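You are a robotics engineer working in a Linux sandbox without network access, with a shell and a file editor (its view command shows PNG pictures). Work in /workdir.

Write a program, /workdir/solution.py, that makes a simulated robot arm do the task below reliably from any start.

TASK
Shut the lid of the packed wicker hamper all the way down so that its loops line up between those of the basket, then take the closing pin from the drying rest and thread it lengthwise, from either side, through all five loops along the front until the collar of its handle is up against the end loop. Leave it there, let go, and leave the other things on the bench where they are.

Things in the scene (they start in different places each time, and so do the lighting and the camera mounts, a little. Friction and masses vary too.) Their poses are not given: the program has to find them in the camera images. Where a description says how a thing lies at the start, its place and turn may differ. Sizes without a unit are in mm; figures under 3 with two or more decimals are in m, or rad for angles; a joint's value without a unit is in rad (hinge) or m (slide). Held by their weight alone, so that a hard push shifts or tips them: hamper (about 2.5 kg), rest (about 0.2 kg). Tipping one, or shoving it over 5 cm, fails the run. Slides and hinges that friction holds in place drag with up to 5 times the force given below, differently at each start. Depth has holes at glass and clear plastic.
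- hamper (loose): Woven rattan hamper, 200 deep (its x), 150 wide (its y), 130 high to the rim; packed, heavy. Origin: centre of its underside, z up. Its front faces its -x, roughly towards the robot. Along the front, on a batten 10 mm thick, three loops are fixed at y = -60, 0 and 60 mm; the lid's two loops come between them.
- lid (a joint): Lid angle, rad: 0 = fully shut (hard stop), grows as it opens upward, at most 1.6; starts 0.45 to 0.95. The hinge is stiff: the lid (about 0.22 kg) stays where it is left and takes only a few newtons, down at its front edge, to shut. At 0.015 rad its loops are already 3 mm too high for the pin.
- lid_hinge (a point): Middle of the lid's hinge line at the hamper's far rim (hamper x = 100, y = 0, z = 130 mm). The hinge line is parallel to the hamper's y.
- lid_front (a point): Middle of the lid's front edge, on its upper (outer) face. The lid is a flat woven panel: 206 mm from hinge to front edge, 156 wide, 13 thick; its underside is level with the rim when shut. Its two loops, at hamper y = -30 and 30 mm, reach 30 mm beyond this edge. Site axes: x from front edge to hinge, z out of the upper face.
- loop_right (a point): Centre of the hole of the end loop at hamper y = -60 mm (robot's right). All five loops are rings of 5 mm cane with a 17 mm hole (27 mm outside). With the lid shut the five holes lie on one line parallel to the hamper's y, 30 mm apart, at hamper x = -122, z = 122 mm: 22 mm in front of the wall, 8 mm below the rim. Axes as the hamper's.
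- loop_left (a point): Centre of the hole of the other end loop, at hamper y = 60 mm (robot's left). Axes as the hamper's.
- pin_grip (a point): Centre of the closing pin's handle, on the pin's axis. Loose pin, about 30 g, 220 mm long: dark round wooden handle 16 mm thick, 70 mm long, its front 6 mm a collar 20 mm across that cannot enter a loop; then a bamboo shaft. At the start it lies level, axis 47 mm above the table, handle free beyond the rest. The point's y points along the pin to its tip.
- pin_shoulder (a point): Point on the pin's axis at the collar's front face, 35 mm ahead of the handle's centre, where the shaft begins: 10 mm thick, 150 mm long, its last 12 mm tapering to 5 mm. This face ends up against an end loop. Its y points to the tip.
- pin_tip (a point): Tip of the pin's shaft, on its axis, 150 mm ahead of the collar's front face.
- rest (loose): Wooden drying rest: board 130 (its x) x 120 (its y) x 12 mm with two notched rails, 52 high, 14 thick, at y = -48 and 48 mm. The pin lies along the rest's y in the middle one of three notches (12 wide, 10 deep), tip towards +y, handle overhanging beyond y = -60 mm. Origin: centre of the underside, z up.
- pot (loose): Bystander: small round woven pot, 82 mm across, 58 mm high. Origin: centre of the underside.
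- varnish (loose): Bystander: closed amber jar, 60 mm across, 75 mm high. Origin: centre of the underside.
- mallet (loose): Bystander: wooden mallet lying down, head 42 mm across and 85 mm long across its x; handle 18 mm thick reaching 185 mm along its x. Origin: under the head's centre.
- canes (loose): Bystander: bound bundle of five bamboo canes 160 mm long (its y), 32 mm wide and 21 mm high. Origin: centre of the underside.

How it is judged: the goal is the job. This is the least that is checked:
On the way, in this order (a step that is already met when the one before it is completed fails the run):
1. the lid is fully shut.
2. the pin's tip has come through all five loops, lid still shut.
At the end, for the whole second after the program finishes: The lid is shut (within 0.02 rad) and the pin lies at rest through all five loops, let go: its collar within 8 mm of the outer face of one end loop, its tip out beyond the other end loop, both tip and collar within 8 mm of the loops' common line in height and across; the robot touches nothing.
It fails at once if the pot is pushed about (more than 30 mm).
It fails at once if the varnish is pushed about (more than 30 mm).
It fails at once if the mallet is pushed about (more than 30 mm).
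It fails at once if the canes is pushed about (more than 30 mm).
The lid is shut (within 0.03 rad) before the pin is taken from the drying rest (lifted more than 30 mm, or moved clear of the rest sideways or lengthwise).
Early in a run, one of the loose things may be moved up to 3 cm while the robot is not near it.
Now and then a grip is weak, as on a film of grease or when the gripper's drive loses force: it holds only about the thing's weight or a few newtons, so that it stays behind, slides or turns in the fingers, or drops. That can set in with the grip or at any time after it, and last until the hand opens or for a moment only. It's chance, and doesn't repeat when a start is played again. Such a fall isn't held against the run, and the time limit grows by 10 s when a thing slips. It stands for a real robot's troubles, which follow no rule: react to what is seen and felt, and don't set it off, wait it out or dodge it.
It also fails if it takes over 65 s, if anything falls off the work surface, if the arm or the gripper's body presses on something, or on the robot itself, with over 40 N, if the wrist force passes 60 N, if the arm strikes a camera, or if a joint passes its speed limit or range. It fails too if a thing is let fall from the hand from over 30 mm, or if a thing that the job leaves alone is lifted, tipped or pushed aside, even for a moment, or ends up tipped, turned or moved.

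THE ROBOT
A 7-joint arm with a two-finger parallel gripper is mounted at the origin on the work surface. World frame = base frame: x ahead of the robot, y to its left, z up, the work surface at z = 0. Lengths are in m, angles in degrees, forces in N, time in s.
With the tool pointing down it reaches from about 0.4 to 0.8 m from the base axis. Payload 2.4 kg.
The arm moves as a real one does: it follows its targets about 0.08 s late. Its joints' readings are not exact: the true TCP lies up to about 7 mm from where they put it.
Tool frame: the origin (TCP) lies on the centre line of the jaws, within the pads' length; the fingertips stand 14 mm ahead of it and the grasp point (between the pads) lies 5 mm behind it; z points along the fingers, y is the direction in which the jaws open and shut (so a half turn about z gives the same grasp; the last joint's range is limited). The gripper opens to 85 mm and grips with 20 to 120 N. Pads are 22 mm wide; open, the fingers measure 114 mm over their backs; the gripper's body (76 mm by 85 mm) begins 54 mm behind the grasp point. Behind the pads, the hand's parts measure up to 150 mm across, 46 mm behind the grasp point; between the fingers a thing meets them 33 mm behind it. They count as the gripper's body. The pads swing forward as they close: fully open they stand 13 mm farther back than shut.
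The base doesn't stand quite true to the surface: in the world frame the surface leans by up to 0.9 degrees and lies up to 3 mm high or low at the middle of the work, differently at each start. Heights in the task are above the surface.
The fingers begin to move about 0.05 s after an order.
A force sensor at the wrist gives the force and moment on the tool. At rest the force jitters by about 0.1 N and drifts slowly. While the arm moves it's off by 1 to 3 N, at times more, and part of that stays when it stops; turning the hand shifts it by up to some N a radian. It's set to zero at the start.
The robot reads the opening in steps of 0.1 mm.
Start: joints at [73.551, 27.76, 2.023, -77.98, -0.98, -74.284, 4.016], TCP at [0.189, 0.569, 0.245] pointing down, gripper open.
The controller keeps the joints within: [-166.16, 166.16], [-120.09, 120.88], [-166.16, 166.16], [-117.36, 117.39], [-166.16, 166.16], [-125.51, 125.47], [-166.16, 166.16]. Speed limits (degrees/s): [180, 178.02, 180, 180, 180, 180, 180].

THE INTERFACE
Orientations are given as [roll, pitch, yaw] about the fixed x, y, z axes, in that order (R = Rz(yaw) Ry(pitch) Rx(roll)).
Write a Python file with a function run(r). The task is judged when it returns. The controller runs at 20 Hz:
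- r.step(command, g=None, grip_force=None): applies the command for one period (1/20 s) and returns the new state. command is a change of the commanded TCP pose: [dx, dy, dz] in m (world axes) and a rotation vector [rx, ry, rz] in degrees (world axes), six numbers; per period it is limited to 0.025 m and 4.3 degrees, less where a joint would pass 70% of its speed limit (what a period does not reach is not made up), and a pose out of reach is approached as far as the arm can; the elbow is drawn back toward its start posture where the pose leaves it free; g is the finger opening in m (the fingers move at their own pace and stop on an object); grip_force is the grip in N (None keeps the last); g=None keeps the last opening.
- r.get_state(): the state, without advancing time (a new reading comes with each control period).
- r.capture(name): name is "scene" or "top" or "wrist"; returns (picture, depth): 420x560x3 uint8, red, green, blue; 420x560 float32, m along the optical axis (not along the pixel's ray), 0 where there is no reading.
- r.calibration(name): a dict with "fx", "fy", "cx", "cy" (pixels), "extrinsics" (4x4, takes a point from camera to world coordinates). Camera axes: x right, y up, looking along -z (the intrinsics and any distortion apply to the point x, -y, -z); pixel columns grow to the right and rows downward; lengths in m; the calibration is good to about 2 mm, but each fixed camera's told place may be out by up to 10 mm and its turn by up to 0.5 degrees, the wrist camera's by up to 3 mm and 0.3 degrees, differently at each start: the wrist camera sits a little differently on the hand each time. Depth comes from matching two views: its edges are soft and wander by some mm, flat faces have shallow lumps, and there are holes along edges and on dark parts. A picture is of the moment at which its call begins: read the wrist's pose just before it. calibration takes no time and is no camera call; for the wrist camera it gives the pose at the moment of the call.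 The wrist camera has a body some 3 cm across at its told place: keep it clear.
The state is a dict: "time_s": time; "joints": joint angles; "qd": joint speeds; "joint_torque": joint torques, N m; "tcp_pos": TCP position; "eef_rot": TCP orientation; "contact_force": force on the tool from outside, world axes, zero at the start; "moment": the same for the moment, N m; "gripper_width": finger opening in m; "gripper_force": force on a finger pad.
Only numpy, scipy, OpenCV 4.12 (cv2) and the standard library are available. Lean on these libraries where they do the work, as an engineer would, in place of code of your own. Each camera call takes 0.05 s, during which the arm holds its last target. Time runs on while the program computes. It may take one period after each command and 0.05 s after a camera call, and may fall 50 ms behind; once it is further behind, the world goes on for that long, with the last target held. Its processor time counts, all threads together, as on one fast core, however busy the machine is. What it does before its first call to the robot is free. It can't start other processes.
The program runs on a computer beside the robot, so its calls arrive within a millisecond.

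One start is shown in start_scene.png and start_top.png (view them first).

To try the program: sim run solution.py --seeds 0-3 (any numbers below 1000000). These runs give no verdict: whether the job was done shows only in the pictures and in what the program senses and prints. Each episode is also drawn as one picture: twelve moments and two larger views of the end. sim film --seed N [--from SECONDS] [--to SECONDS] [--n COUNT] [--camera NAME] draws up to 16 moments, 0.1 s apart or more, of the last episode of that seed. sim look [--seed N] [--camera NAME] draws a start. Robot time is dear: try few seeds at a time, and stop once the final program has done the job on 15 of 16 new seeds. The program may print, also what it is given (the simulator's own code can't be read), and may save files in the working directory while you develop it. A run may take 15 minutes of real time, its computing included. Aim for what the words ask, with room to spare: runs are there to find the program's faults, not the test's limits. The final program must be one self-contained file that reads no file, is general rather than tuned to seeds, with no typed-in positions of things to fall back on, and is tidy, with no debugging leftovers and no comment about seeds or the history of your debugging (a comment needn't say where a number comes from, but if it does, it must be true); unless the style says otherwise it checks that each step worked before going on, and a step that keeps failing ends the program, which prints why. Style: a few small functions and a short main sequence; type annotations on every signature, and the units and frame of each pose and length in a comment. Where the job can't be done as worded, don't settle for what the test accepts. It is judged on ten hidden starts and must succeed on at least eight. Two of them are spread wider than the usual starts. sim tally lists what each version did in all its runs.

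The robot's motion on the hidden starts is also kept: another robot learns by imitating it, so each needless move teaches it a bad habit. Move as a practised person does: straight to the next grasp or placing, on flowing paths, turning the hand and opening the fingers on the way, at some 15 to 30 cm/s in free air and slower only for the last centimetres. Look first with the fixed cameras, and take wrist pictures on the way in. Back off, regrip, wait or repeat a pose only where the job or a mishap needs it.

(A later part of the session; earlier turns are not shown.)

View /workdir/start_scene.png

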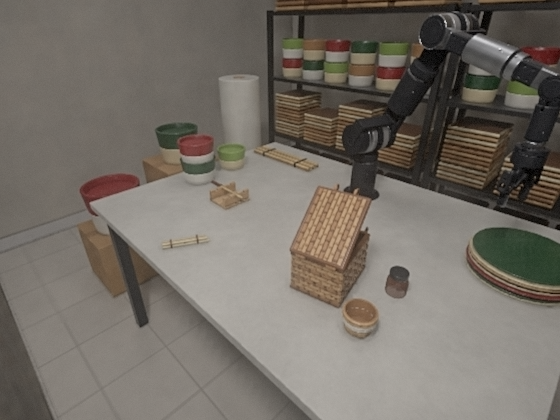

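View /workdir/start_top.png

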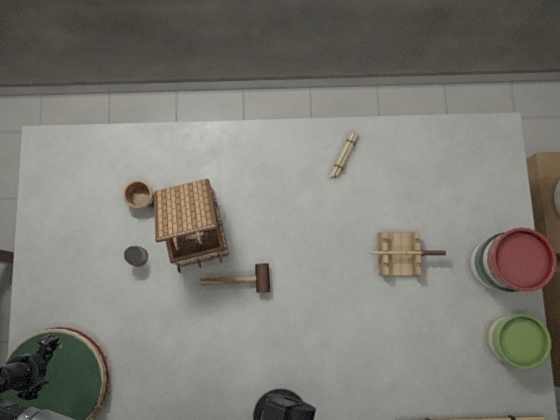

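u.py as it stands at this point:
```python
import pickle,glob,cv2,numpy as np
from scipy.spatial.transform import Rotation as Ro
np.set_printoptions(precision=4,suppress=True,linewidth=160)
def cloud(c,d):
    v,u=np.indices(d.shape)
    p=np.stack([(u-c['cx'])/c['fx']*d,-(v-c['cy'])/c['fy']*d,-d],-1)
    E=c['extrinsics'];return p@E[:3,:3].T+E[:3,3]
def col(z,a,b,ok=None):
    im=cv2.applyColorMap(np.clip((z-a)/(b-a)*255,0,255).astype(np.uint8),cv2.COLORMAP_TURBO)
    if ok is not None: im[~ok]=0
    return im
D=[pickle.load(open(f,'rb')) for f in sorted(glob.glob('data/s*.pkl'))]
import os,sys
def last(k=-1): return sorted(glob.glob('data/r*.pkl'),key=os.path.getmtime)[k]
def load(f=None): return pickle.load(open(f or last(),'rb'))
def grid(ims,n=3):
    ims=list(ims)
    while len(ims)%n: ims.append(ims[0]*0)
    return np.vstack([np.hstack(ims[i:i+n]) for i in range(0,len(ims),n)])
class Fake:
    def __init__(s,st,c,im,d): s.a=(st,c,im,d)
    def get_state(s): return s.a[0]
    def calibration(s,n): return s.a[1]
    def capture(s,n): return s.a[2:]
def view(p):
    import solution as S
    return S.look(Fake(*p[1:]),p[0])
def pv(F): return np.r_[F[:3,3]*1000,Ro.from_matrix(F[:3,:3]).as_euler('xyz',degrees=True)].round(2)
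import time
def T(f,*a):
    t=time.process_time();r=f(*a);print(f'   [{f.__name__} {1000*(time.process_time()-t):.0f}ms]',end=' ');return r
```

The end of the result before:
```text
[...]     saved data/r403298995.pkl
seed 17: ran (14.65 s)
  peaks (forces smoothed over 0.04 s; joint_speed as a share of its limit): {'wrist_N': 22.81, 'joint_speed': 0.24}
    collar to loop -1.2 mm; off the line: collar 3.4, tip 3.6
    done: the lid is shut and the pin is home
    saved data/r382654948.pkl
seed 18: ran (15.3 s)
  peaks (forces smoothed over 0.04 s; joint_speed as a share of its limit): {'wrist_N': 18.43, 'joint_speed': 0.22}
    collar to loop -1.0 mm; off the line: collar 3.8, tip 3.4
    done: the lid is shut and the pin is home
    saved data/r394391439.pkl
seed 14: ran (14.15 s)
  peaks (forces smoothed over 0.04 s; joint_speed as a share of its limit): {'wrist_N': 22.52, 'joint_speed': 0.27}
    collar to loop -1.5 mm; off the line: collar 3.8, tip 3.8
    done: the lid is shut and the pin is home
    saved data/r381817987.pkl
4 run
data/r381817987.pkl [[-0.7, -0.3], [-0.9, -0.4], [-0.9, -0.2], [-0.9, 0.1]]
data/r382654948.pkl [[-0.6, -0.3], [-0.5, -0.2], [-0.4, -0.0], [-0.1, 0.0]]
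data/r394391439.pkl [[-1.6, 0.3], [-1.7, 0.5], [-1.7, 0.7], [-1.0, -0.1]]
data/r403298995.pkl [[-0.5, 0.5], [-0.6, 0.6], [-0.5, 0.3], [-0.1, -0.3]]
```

```bash
cd /workdir; cat > b.py <<'E'
from u import *
import solution as S
log,pics=load('data/r403298995.pkl')
print([(round(s['time_s'],2),round(s['gripper_force'])) for s in log if 7.9<s['time_s']<9.3])
print([(p[1]['time_s'],pv(S.find_pin_in_hand(view(p)))) for p in pics[6:7]])
E
python3 b.py; python3 -m pyflakes solution.py 2>/dev/null; sed -n 1,135p solution.py; sim run solution.py --seeds 100-107
```

```text
[(7.95, 0), (8.0, 0), (8.05, 69), (8.15, 68), (8.2, 68), (8.25, 68), (8.3, 53), (8.35, 68), (8.4, 68), (8.5, 68), (8.55, 68), (8.6, 68), (8.65, 68), (8.7, 68), (8.75, 68), (8.8, 68), (8.85, 68), (8.9, 68), (8.95, 68), (9.0, 68), (9.05, 68), (9.1, 69), (9.15, 69), (9.2, 69), (9.25, 69)]
[(8.4, array([42.3 , -0.18, -0.29,  0.  , -4.7 ,  0.24]))]
"""Shut the wicker hamper's lid and thread the closing pin through its five loops.

Lengths are in m, angles in rad, forces in N, times in s. A Frame is a 4x4 matrix, in the
world frame unless a comment names another. The frames in use:
  hamper  origin under the hamper's centre, x from front to hinge, z up
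  pin     origin on the axis at the collar's front face, x towards the tip
  line    where the pin frame lies when the pin is home, threaded from the robot's right
  hand    the tool frame; its x, the side of the wrist camera, is kept towards the pin's tip
"""
from collections import deque
from dataclasses import dataclass
from typing import Any, Optional, Sequence

import cv2
import numpy as np
from numpy.linalg import inv, norm
from scipy.interpolate import BSpline
from scipy.optimize import least_squares
from scipy.spatial import cKDTree
from scipy.spatial.transform import Rotation
from scipy.stats import binned_statistic, theilslopes

Array = np.ndarray
Frame = np.ndarray

# The hamper (m, hamper frame) and its lid (m).
HINGE = np.array([0.100, 0.0, 0.130])
LID_LENGTH, LID_WIDTH, LID_THICKNESS = 0.206, 0.156, 0.013
LID_TOP = HINGE[2] + LID_THICKNESS
LOOP_X, LOOP_Z = -0.122, 0.122
LOOP_YS = np.array([-0.06, -0.03, 0.0, 0.03, 0.06])
LOOP_RADIUS, CANE_RADIUS = 0.011, 0.0025

# The pin (m).
SHAFT_LENGTH, HANDLE_LENGTH, COLLAR_LENGTH = 0.150, 0.070, 0.006
SHAFT_RADIUS, HANDLE_RADIUS, COLLAR_RADIUS = 0.005, 0.008, 0.010

# The drying rest (m, its own frame: the pin lies along its y).
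RAIL_Y, RAIL_LENGTH, RAIL_THICKNESS = 0.048, 0.130, 0.014
COLLAR_ON_REST = np.array([0.0, -0.060, 0.047])

# The robot.
PERIOD, LAG = 0.05, 0.068  # s
FINGERTIP, GRASP_POINT, WRIST = 0.014, -0.005, -0.33  # m along the hand's z
MIN_WRIST_RADIUS = 0.45  # m from the base axis; nearer, the elbow folds to its limit
TURN_ARM = 0.22  # m of path that one rad of turning counts for

# The way of working.
FAST, LOOKING, SLOW, CREEP = 0.28, 0.16, 0.09, 0.02  # m/s
ACCELERATION = 0.7  # m/s^2
OPEN, GRIP_FORCE = 0.034, 70.0  # m, N
GRIP_BACK = 0.043  # m from the collar's front face back to the grasp point
ENTRY = -SHAFT_LENGTH - 0.015  # m along the line: the tip is just short of the first loop
SLIP = 0.03  # rad: a pin that has turned this much in the fingers has slipped
RUN_UP = 0.055  # m of the line before ENTRY in which the hand straightens out
TRIES = 6


class Mishap(Exception):
    """A step did not work."""


class PinLoose(Mishap):
    """The pin has left the fingers or does not stay put in them."""


# ---------------------------------------------------------------- geometry

def frame(x: float = 0.0, y: float = 0.0, z: float = 0.0,
          roll: float = 0.0, pitch: float = 0.0, yaw: float = 0.0) -> Frame:
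    """Frame from a position (m) and angles about the fixed axes (rad)."""
    result = np.eye(4)
    result[:3, :3] = Rotation.from_euler("xyz", [roll, pitch, yaw]).as_matrix()
    result[:3, 3] = x, y, z
    return result


def frame_along(origin: Array, direction: Array) -> Frame:
    """Frame at origin (m) with its x along direction and its y level."""
    x, y, z = direction
    return frame(*origin, pitch=np.arctan2(-z, np.hypot(x, y)), yaw=np.arctan2(y, x))


def unrolled(pose: Frame) -> Frame:
    """The pose without its roll about its own x, which means nothing for a round pin."""
    return frame_along(pose[:3, 3], pose[:3, 0])


def shifted(pose: Frame, offset: Sequence[float]) -> Frame:
    """The pose moved by offset (m, world axes)."""
    return frame(*offset) @ pose


def local(pose: Frame, points: Array) -> Array:
    """Points (m) expressed in the frame pose."""
    return (points - pose[:3, 3]) @ pose[:3, :3]


def within(pose: Frame, points: Array, half_size: Sequence[float]) -> Array:
    """Mask of the points (m) inside a box of half_size (m) about the frame pose."""
    x, y, z = abs(pose[:3, :3].T @ (points - pose[:3, 3]).T)
    return (x < half_size[0]) & (y < half_size[1]) & (z < half_size[2])


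def angle_between(a: Frame, b: Frame) -> float:
    """Angle (rad) between the x axes of two frames."""
    return float(np.arccos(np.clip(a[:3, 0] @ b[:3, 0], -1, 1)))


def loop_line(hamper: Frame) -> Frame:
    """The line frame: on the outer face of the right loop, x through the holes."""
    return hamper @ frame(LOOP_X, LOOP_YS[0] - CANE_RADIUS, LOOP_Z, yaw=np.pi / 2)


def fit_plane(points: Array, bands: Sequence[float]) -> tuple[Array, Array, Array]:
    """Centre (m), upward normal and inliers (m) of a plane, in ever narrower bands (m)."""
    inliers = points
    for band in bands:
        if len(inliers) < 50:
            raise Mishap("a surface that should be in view is not")
        centre = inliers.mean(axis=0)
        normal = np.linalg.eigh(np.cov(inliers.T))[1][:, 0]
        inliers = points[abs((points - centre) @ normal) < band]
    return centre, normal * np.sign(normal[2]), inliers


def thinned(points: Array, count: int) -> Array:
    """About count of the points, evenly picked."""
    return points[::max(1, len(points) // count)]


# ---------------------------------------------------------------- seeing

@dataclass
class View:
seed 100: ran (15.8 s)
  peaks (forces smoothed over 0.04 s; joint_speed as a share of its limit): {'wrist_N': 17.51, 'joint_speed': 0.27}
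  printed:
    collar to loop -0.5 mm; off the line: collar 3.8, tip 3.4
    done: the lid is shut and the pin is home
seed 101: ran (14.5 s)
  peaks (forces smoothed over 0.04 s; joint_speed as a share of its limit): {'wrist_N': 27.92, 'joint_speed': 0.32}
  printed:
    collar to loop 0.2 mm; off the line: collar 3.7, tip 3.5
    done: the lid is shut and the pin is home
seed 102: ran (15.15 s)
  peaks (forces smoothed over 0.04 s; joint_speed as a share of its limit): {'wrist_N': 19.8, 'joint_speed': 0.28}
  printed:
    collar to loop -1.3 mm; off the line: collar 4.0, tip 3.9
    done: the lid is shut and the pin is home
seed 103: ran (15.2 s)
  peaks (forces smoothed over 0.04 s; joint_speed as a share of its limit): {'wrist_N': 22.18, 'joint_speed': 0.28}
  printed:
    collar to loop -1.0 mm; off the line: collar 3.7, tip 3.4
    done: the lid is shut and the pin is home
seed 104: ran (14.3 s)
  peaks (forces smoothed over 0.04 s; joint_speed as a share of its limit): {'wrist_N': 21.58, 'joint_speed': 0.21}
  printed:
    collar to loop 1.2 mm; off the line: collar 4.1, tip 3.8
    done: the lid is shut and the pin is home
seed 105: ran (14.4 s)
  peaks (forces smoothed over 0.04 s; joint_speed as a share of its limit): {'wrist_N': 25.89, 'joint_speed': 0.24}
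  printed:
    collar to loop -0.4 mm; off the line: collar 3.6, tip 3.8
    done: the lid is shut and the pin is home
seed 106: ran (18.46 s, 0.06 s of it while the program computed)
  peaks (forces smoothed over 0.04 s; joint_speed as a share of its limit): {'wrist_N': 23.18, 'joint_speed': 0.31}
  printed:
    the pin slipped as it was lifted
    the pin slipped as it was lifted
    collar to loop -0.7 mm; off the line: collar 3.6, tip 3.4
    done: the lid is shut and the pin is home
seed 107: ran (14.45 s)
  peaks (forces smoothed over 0.04 s; joint_speed as a share of its limit): {'wrist_N': 23.29, 'joint_speed': 0.26}
  printed:
    collar to loop -1.9 mm; off the line: collar 3.5, tip 3.3
    done: the lid is shut and the pin is home
seed 100 drawn, picture: /workdir/pics/film_56_100.png
seed 101 drawn, picture: /workdir/pics/film_56_101.png
seed 102 drawn, picture: /workdir/pics/film_56_102.png
seed 103 drawn, picture: /workdir/pics/film_56_103.png
seed 104 drawn, picture: /workdir/pics/film_56_104.png
seed 105 drawn, picture: /workdir/pics/film_56_105.png
seed 106 drawn, picture: /workdir/pics/film_56_106.png
seed 107 drawn, picture: /workdir/pics/film_56_107.png
8 run
```

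```bash
cd /workdir; md5sum solution.py; sim film --seed 106 --from 7.5 --to 13.5 --n 16 --camera wrist; sim run solution.py --seeds 108-115 | grep -v printed
```

View /workdir/pics/film_56_106.png

```text
875a9f38a9f935f9b4295b3f15c0446d  solution.py
picture: /workdir/pics/part_9_106.png
seed 108: ran (13.95 s)
  peaks (forces smoothed over 0.04 s; joint_speed as a share of its limit): {'wrist_N': 27.32, 'joint_speed': 0.25}
    collar to loop -0.3 mm; off the line: collar 3.7, tip 3.4
    done: the lid is shut and the pin is home
seed 109: ran (14.45 s)
  peaks (forces smoothed over 0.04 s; joint_speed as a share of its limit): {'wrist_N': 18.82, 'joint_speed': 0.23}
    collar to loop 0.9 mm; off the line: collar 4.0, tip 4.0
    done: the lid is shut and the pin is home
seed 110: ran (14.1 s)
  peaks (forces smoothed over 0.04 s; joint_speed as a share of its limit): {'wrist_N': 24.16, 'joint_speed': 0.24}
    collar to loop -0.9 mm; off the line: collar 3.6, tip 3.4
    done: the lid is shut and the pin is home
seed 111: ran (14.9 s)
  peaks (forces smoothed over 0.04 s; joint_speed as a share of its limit): {'wrist_N': 23.15, 'joint_speed': 0.25}
    collar to loop 0.3 mm; off the line: collar 3.8, tip 3.4
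    done: the lid is shut and the pin is home
seed 112: ran (15.35 s)
  peaks (forces smoothed over 0.04 s; joint_speed as a share of its limit): {'wrist_N': 18.92, 'joint_speed': 0.23}
    collar to loop -0.8 mm; off the line: collar 3.9, tip 3.6
    done: the lid is shut and the pin is home
seed 113: ran (14.15 s)
  peaks (forces smoothed over 0.04 s; joint_speed as a share of its limit): {'wrist_N': 23.1, 'joint_speed': 0.26}
    collar to loop -1.4 mm; off the line: collar 3.7, tip 3.8
    done: the lid is shut and the pin is home
seed 114: ran (15.0 s)
  peaks (forces smoothed over 0.04 s; joint_speed as a share of its limit): {'wrist_N': 22.17, 'joint_speed': 0.26}
    collar to loop -1.0 mm; off the line: collar 4.3, tip 4.0
    done: the lid is shut and the pin is home
seed 115: ran (14.05 s)
  peaks (forces smoothed over 0.04 s; joint_speed as a share of its limit): {'wrist_N': 25.61, 'joint_speed': 0.27}
    collar to loop -0.4 mm; off the line: collar 3.9, tip 3.8
    done: the lid is shut and the pin is home
seed 108 drawn, picture: /workdir/pics/film_64_108.png
seed 109 drawn, picture: /workdir/pics/film_64_109.png
seed 110 drawn, picture: /workdir/pics/film_64_110.png
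seed 111 drawn, picture: /workdir/pics/film_64_111.png
seed 112 drawn, picture: /workdir/pics/film_64_112.png
seed 113 drawn, picture: /workdir/pics/film_64_113.png
seed 114 drawn, picture: /workdir/pics/film_64_114.png
seed 115 drawn, picture: /workdir/pics/film_64_115.png
8 run
```

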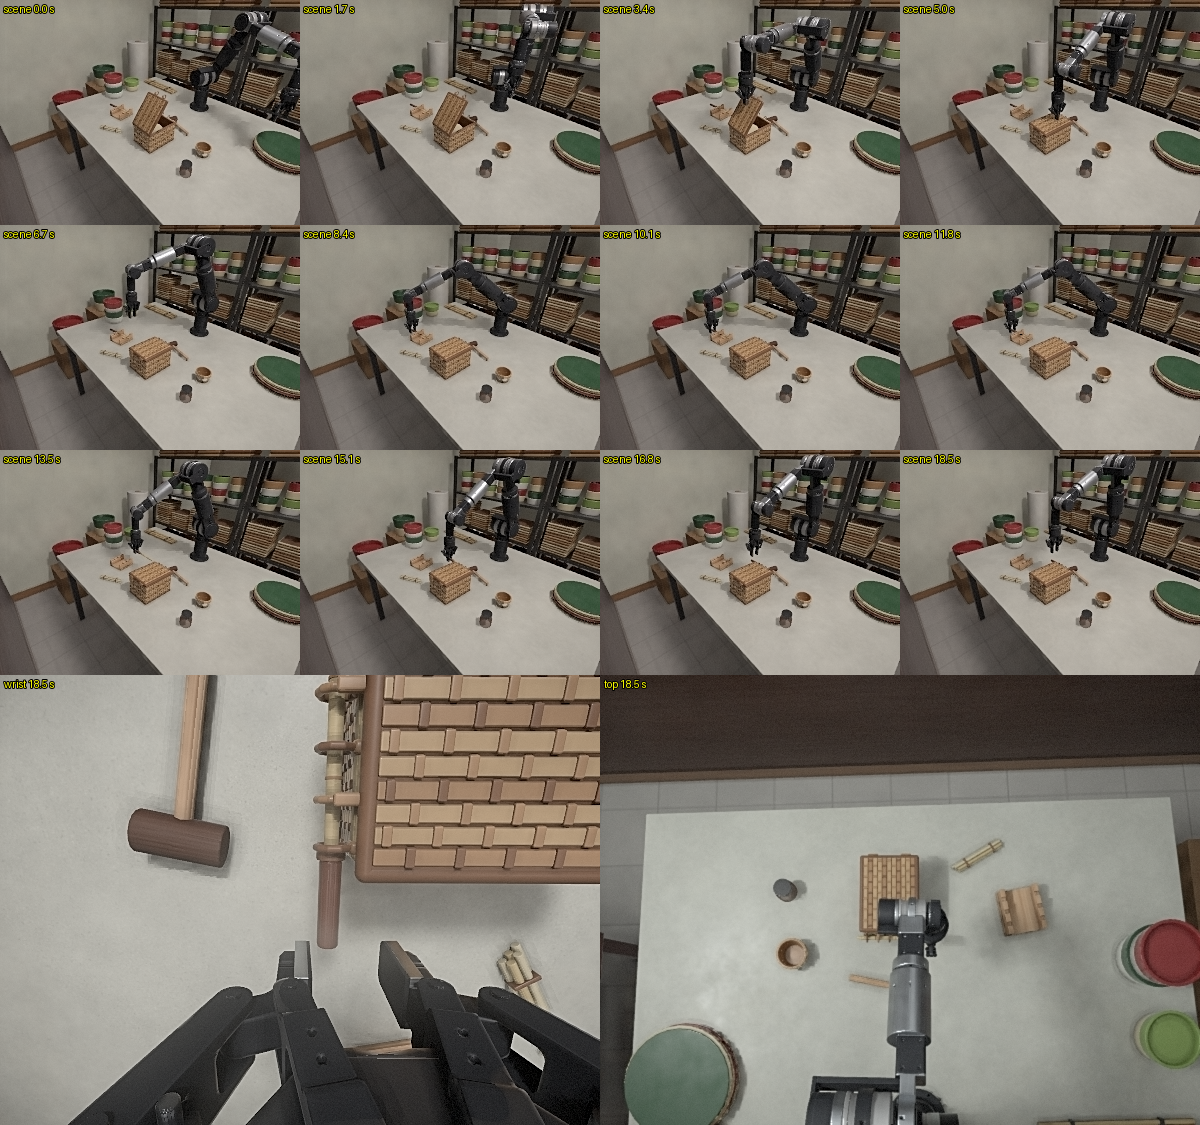

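```bash
cd /workdir; python3 - <<'E'
import cv2,glob,numpy as np
fs=sorted(glob.glob('pics/film_56_1*.png')+glob.glob('pics/film_64_1*.png'),key=lambda f:f[-7:])
o=[];t=[]
for f in fs:
    im=cv2.imread(f);w=im[675:1000,200:480].copy();cv2.putText(w,f[-7:-4],(5,25),0,.8,(0,0,255),2);o.append(w)
    t.append(np.vstack([cv2.resize(im[70:200,70:270+30][:, :230],None,fx=2,fy=2),cv2.resize(im[520:650,970:1200],None,fx=2,fy=2)]))
cv2.imwrite('a.png',np.vstack([np.hstack(o[i:i+8]) for i in (0,8)]))
cv2.imwrite('b.png',np.vstack([np.hstack(t[i:i+4]) for i in range(0,16,4)]))
print(len(fs))
E
grep -nE "DBG|seed|open\(|pickle" solution.py; sim tally | tail -8
```

View /workdir/a.png

View /workdir/b.png

View /workdir/pics/part_9_106.png

```text
16
version 16, dev_20.py: 1 runs, on seeds 20; peak wrist force 23 N, highest fall 0 mm, largest shift of a thing to be left alone 0 mm
version 17, dev_21.py: 1 runs, on seeds 21; peak wrist force 23 N, highest fall 22 mm, largest shift of a thing to be left alone 0 mm
version 18, dev_20.py: 1 runs, on seeds 20; peak wrist force 19 N, highest fall 2 mm, largest shift of a thing to be left alone 1 mm
version 19, dev_22.py: 1 runs, on seeds 22; peak wrist force 20 N, highest fall 1 mm, largest shift of a thing to be left alone 0 mm
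version 20, dev_23.py: 1 runs, on seeds 23; peak wrist force 44 N, highest fall 95 mm, largest shift of a thing to be left alone 0 mm
version 21, dev_23.py: 1 runs, on seeds 23; peak wrist force 16 N, highest fall 2 mm, largest shift of a thing to be left alone 0 mm
version 22, dev.py: 4 runs, on seeds 12,14,17-18; peak wrist force 23 N, highest fall 2 mm, largest shift of a thing to be left alone 1 mm
version 23, solution.py as it stands: 16 runs, on seeds 100-115; peak wrist force 28 N, highest fall 2 mm, largest shift of a thing to be left alone 2 mm
```

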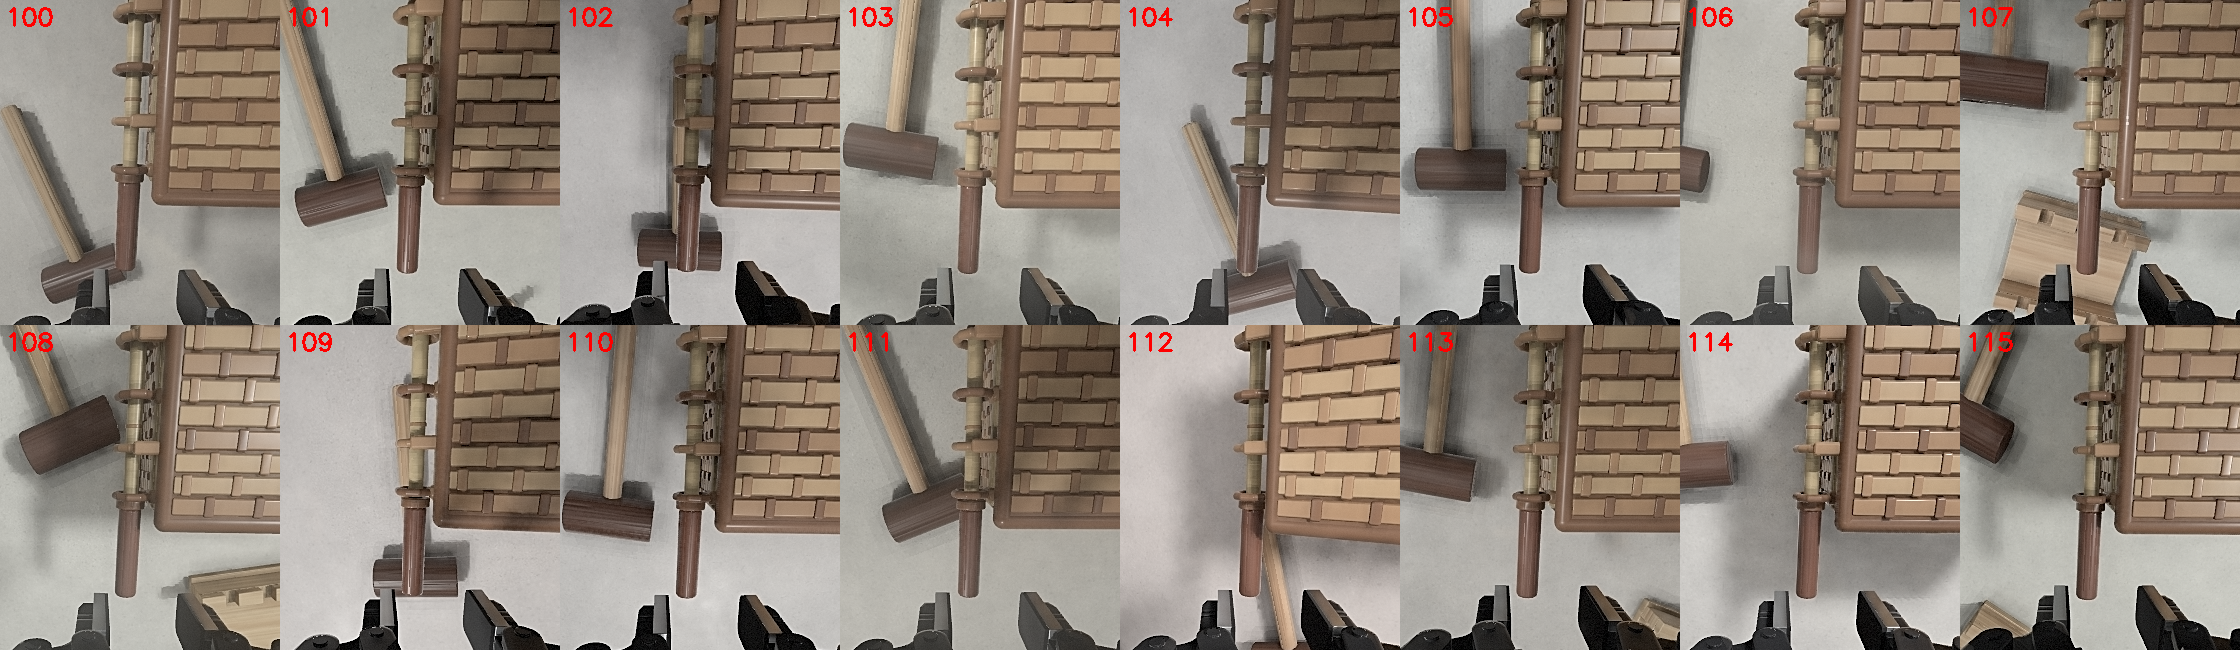

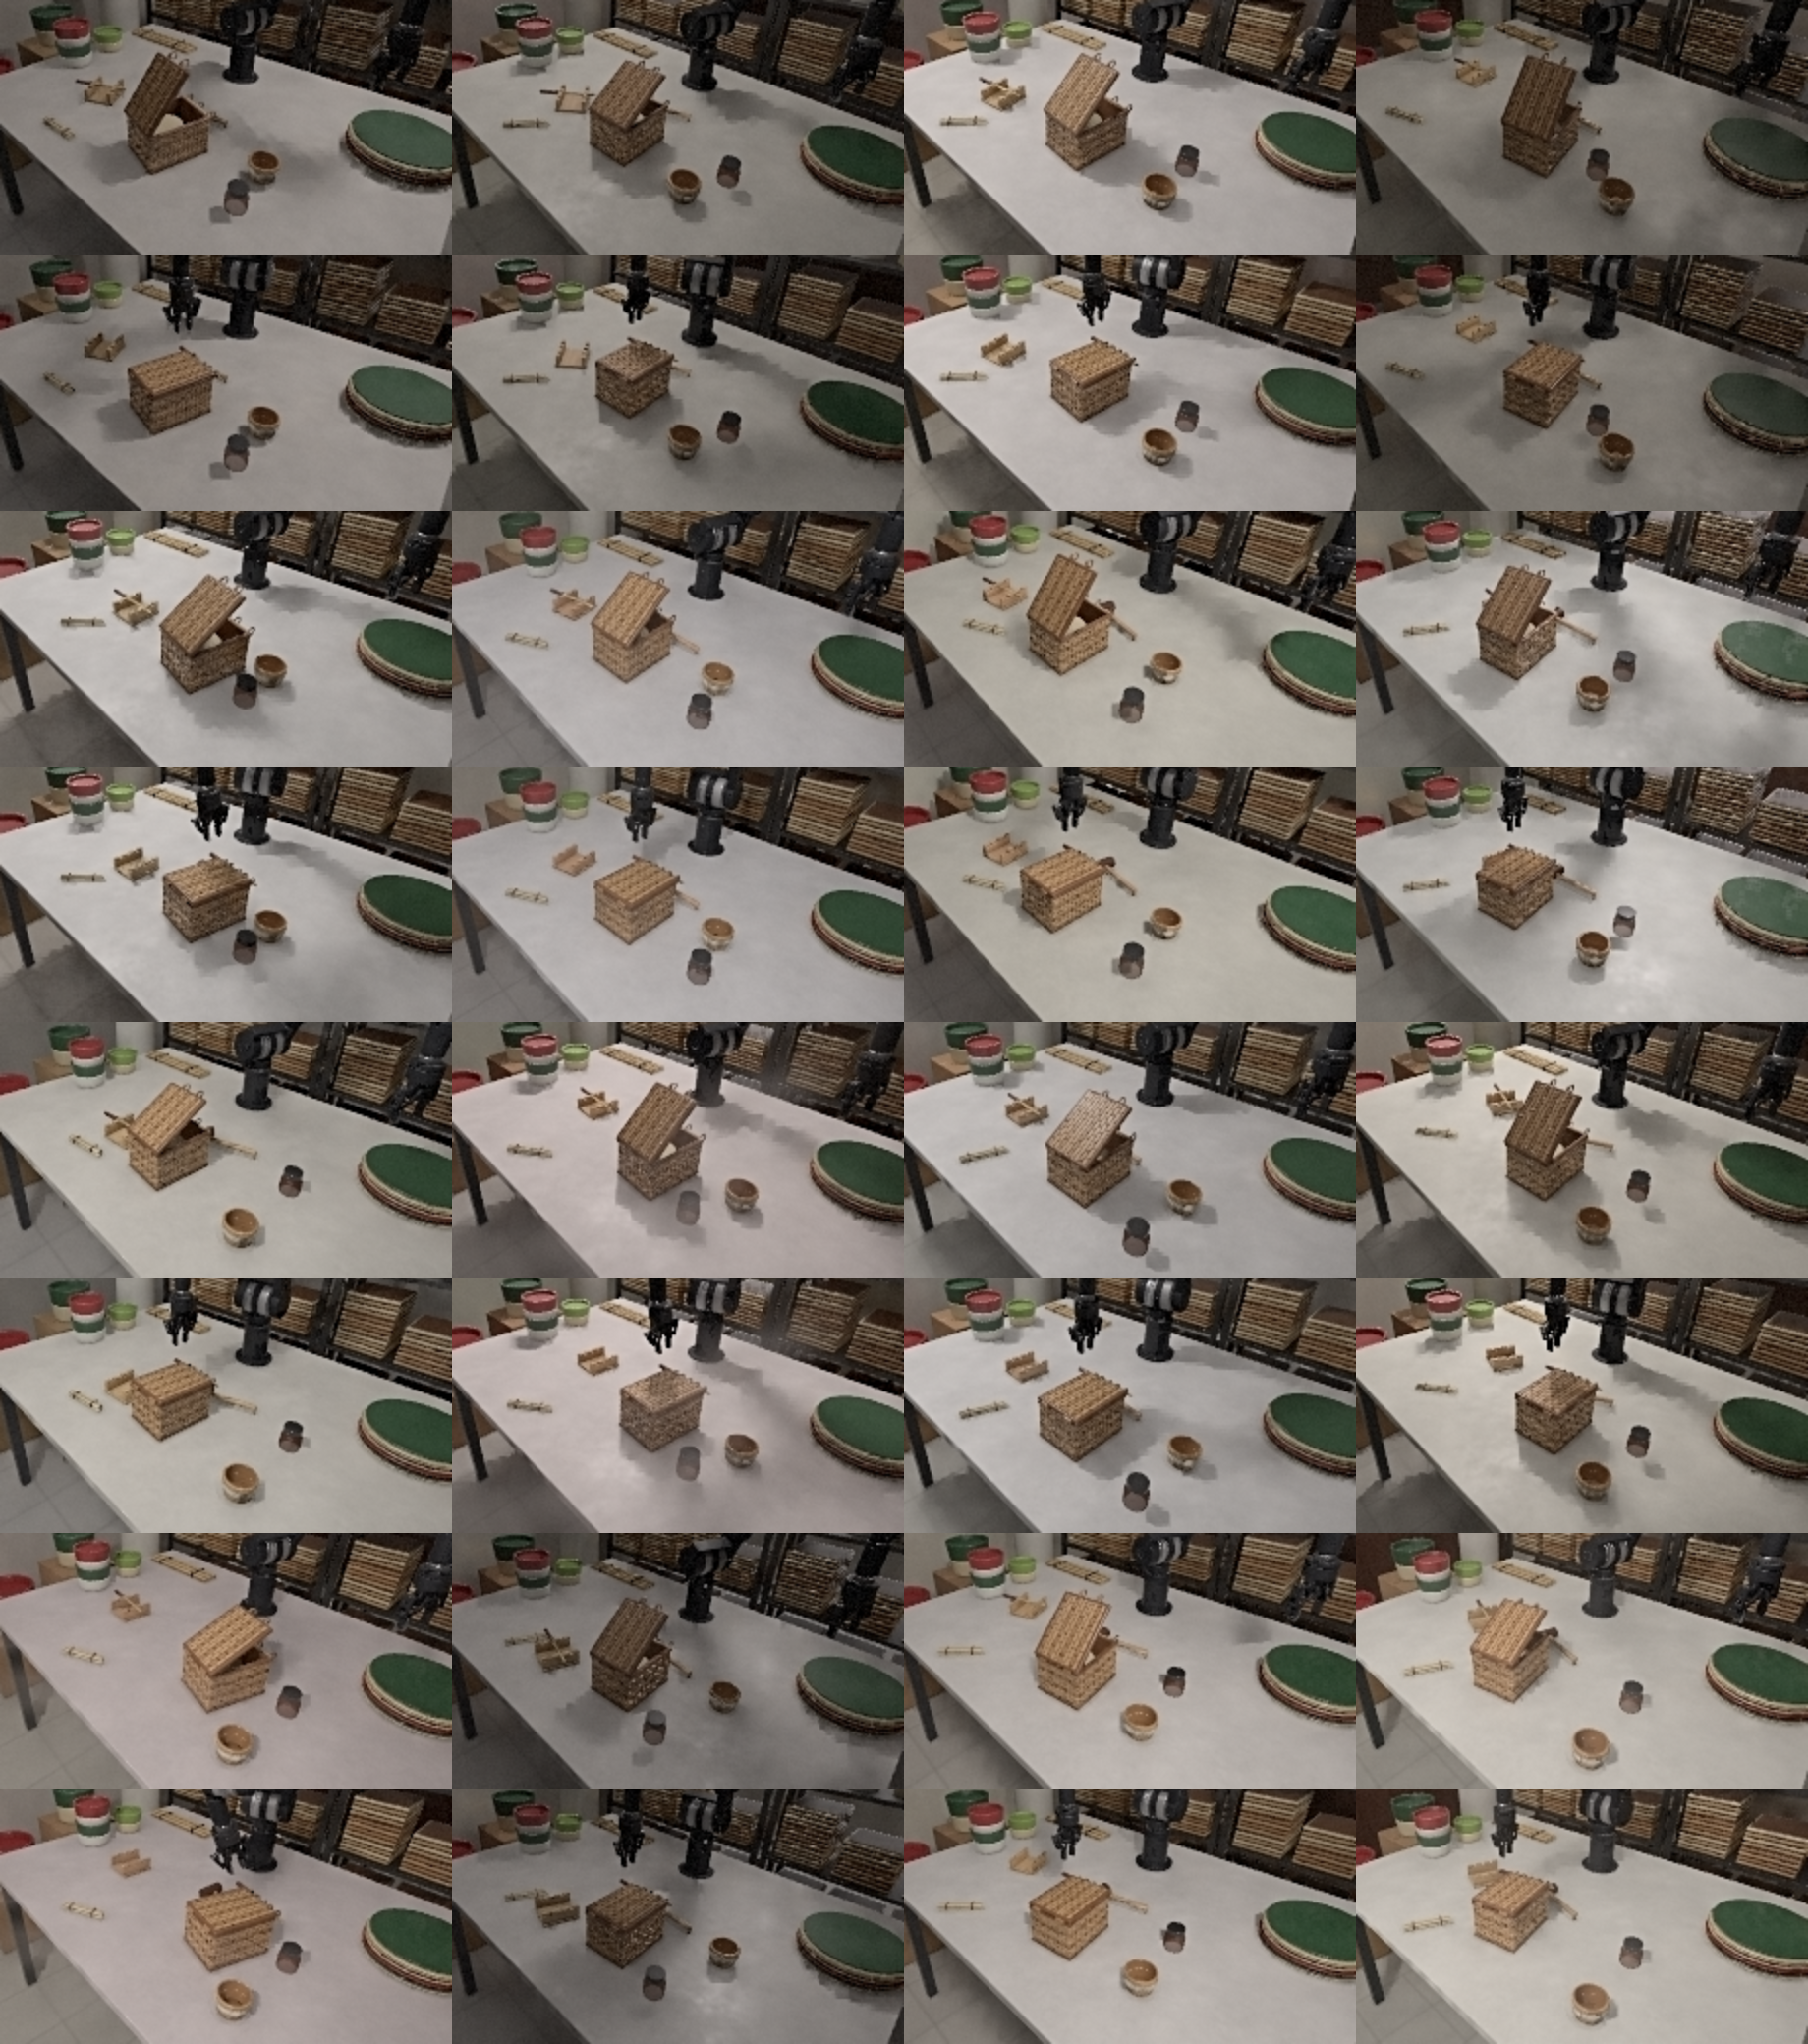

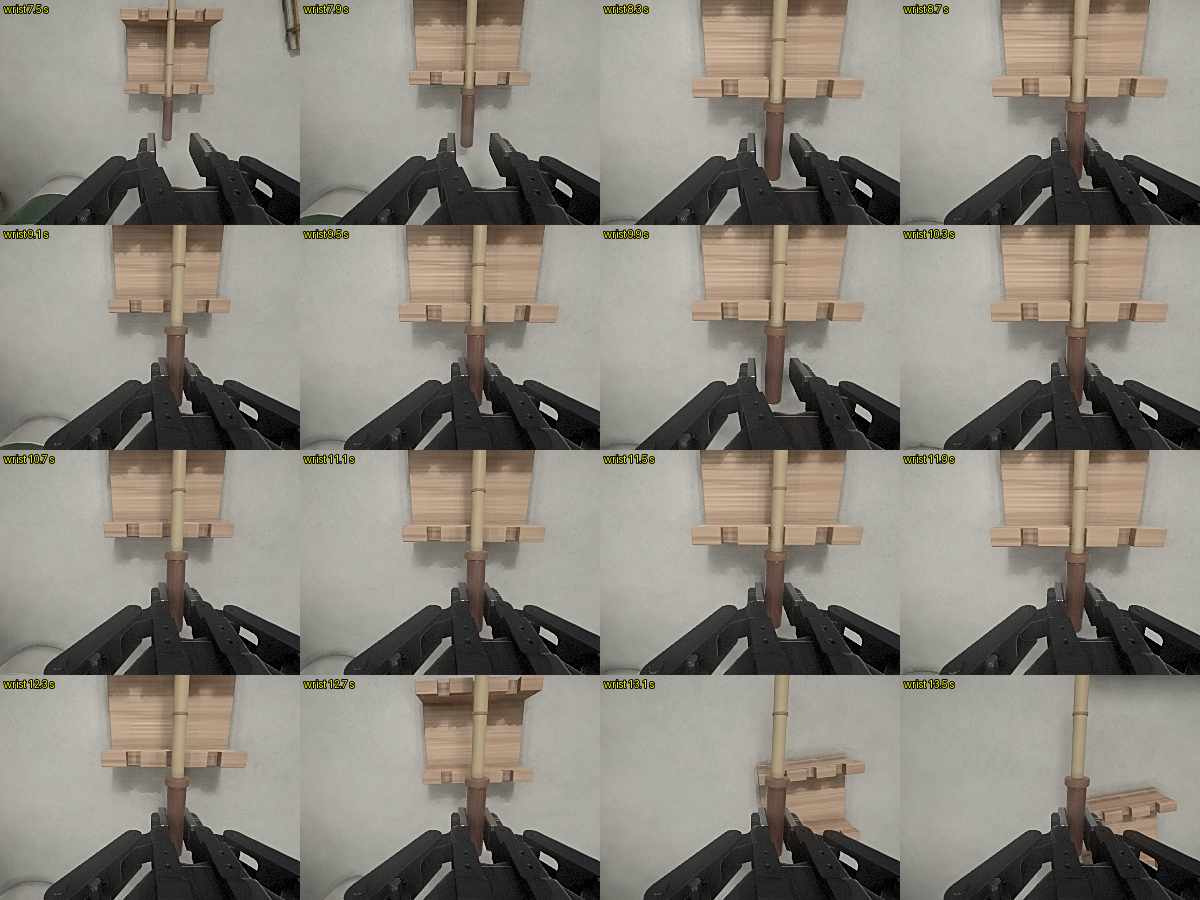

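```bash
cd /workdir && md5sum solution.py && wc -l solution.py && sim tally | tail -60
```

```text
875a9f38a9f935f9b4295b3f15c0446d  solution.py
878 solution.py
versions 1-11: 27 runs
version 12, dev_10.py: 1 runs, on seeds 10; peak wrist force 19 N, highest fall 69 mm, largest shift of a thing to be left alone 2 mm
version 13, dev_11.py: 1 runs, on seeds 11; peak wrist force 21 N, highest fall 0 mm, largest shift of a thing to be left alone 0 mm
version 14, dev.py: 8 runs, on seeds 11-18; peak wrist force 23 N, highest fall 2 mm, largest shift of a thing to be left alone 3 mm
version 15, dev_19.py: 1 runs, on seeds 19; peak wrist force 22 N, highest fall 0 mm, largest shift of a thing to be left alone 2 mm
version 16, dev_20.py: 1 runs, on seeds 20; peak wrist force 23 N, highest fall 0 mm, largest shift of a thing to be left alone 0 mm
version 17, dev_21.py: 1 runs, on seeds 21; peak wrist force 23 N, highest fall 22 mm, largest shift of a thing to be left alone 0 mm
version 18, dev_20.py: 1 runs, on seeds 20; peak wrist force 19 N, highest fall 2 mm, largest shift of a thing to be left alone 1 mm
version 19, dev_22.py: 1 runs, on seeds 22; peak wrist force 20 N, highest fall 1 mm, largest shift of a thing to be left alone 0 mm
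version 20, dev_23.py: 1 runs, on seeds 23; peak wrist force 44 N, highest fall 95 mm, largest shift of a thing to be left alone 0 mm
version 21, dev_23.py: 1 runs, on seeds 23; peak wrist force 16 N, highest fall 2 mm, largest shift of a thing to be left alone 0 mm
version 22, dev.py: 4 runs, on seeds 12,14,17-18; peak wrist force 23 N, highest fall 2 mm, largest shift of a thing to be left alone 1 mm
version 23, solution.py as it stands: 16 runs, on seeds 100-115; peak wrist force 28 N, highest fall 2 mm, largest shift of a thing to be left alone 2 mm
```

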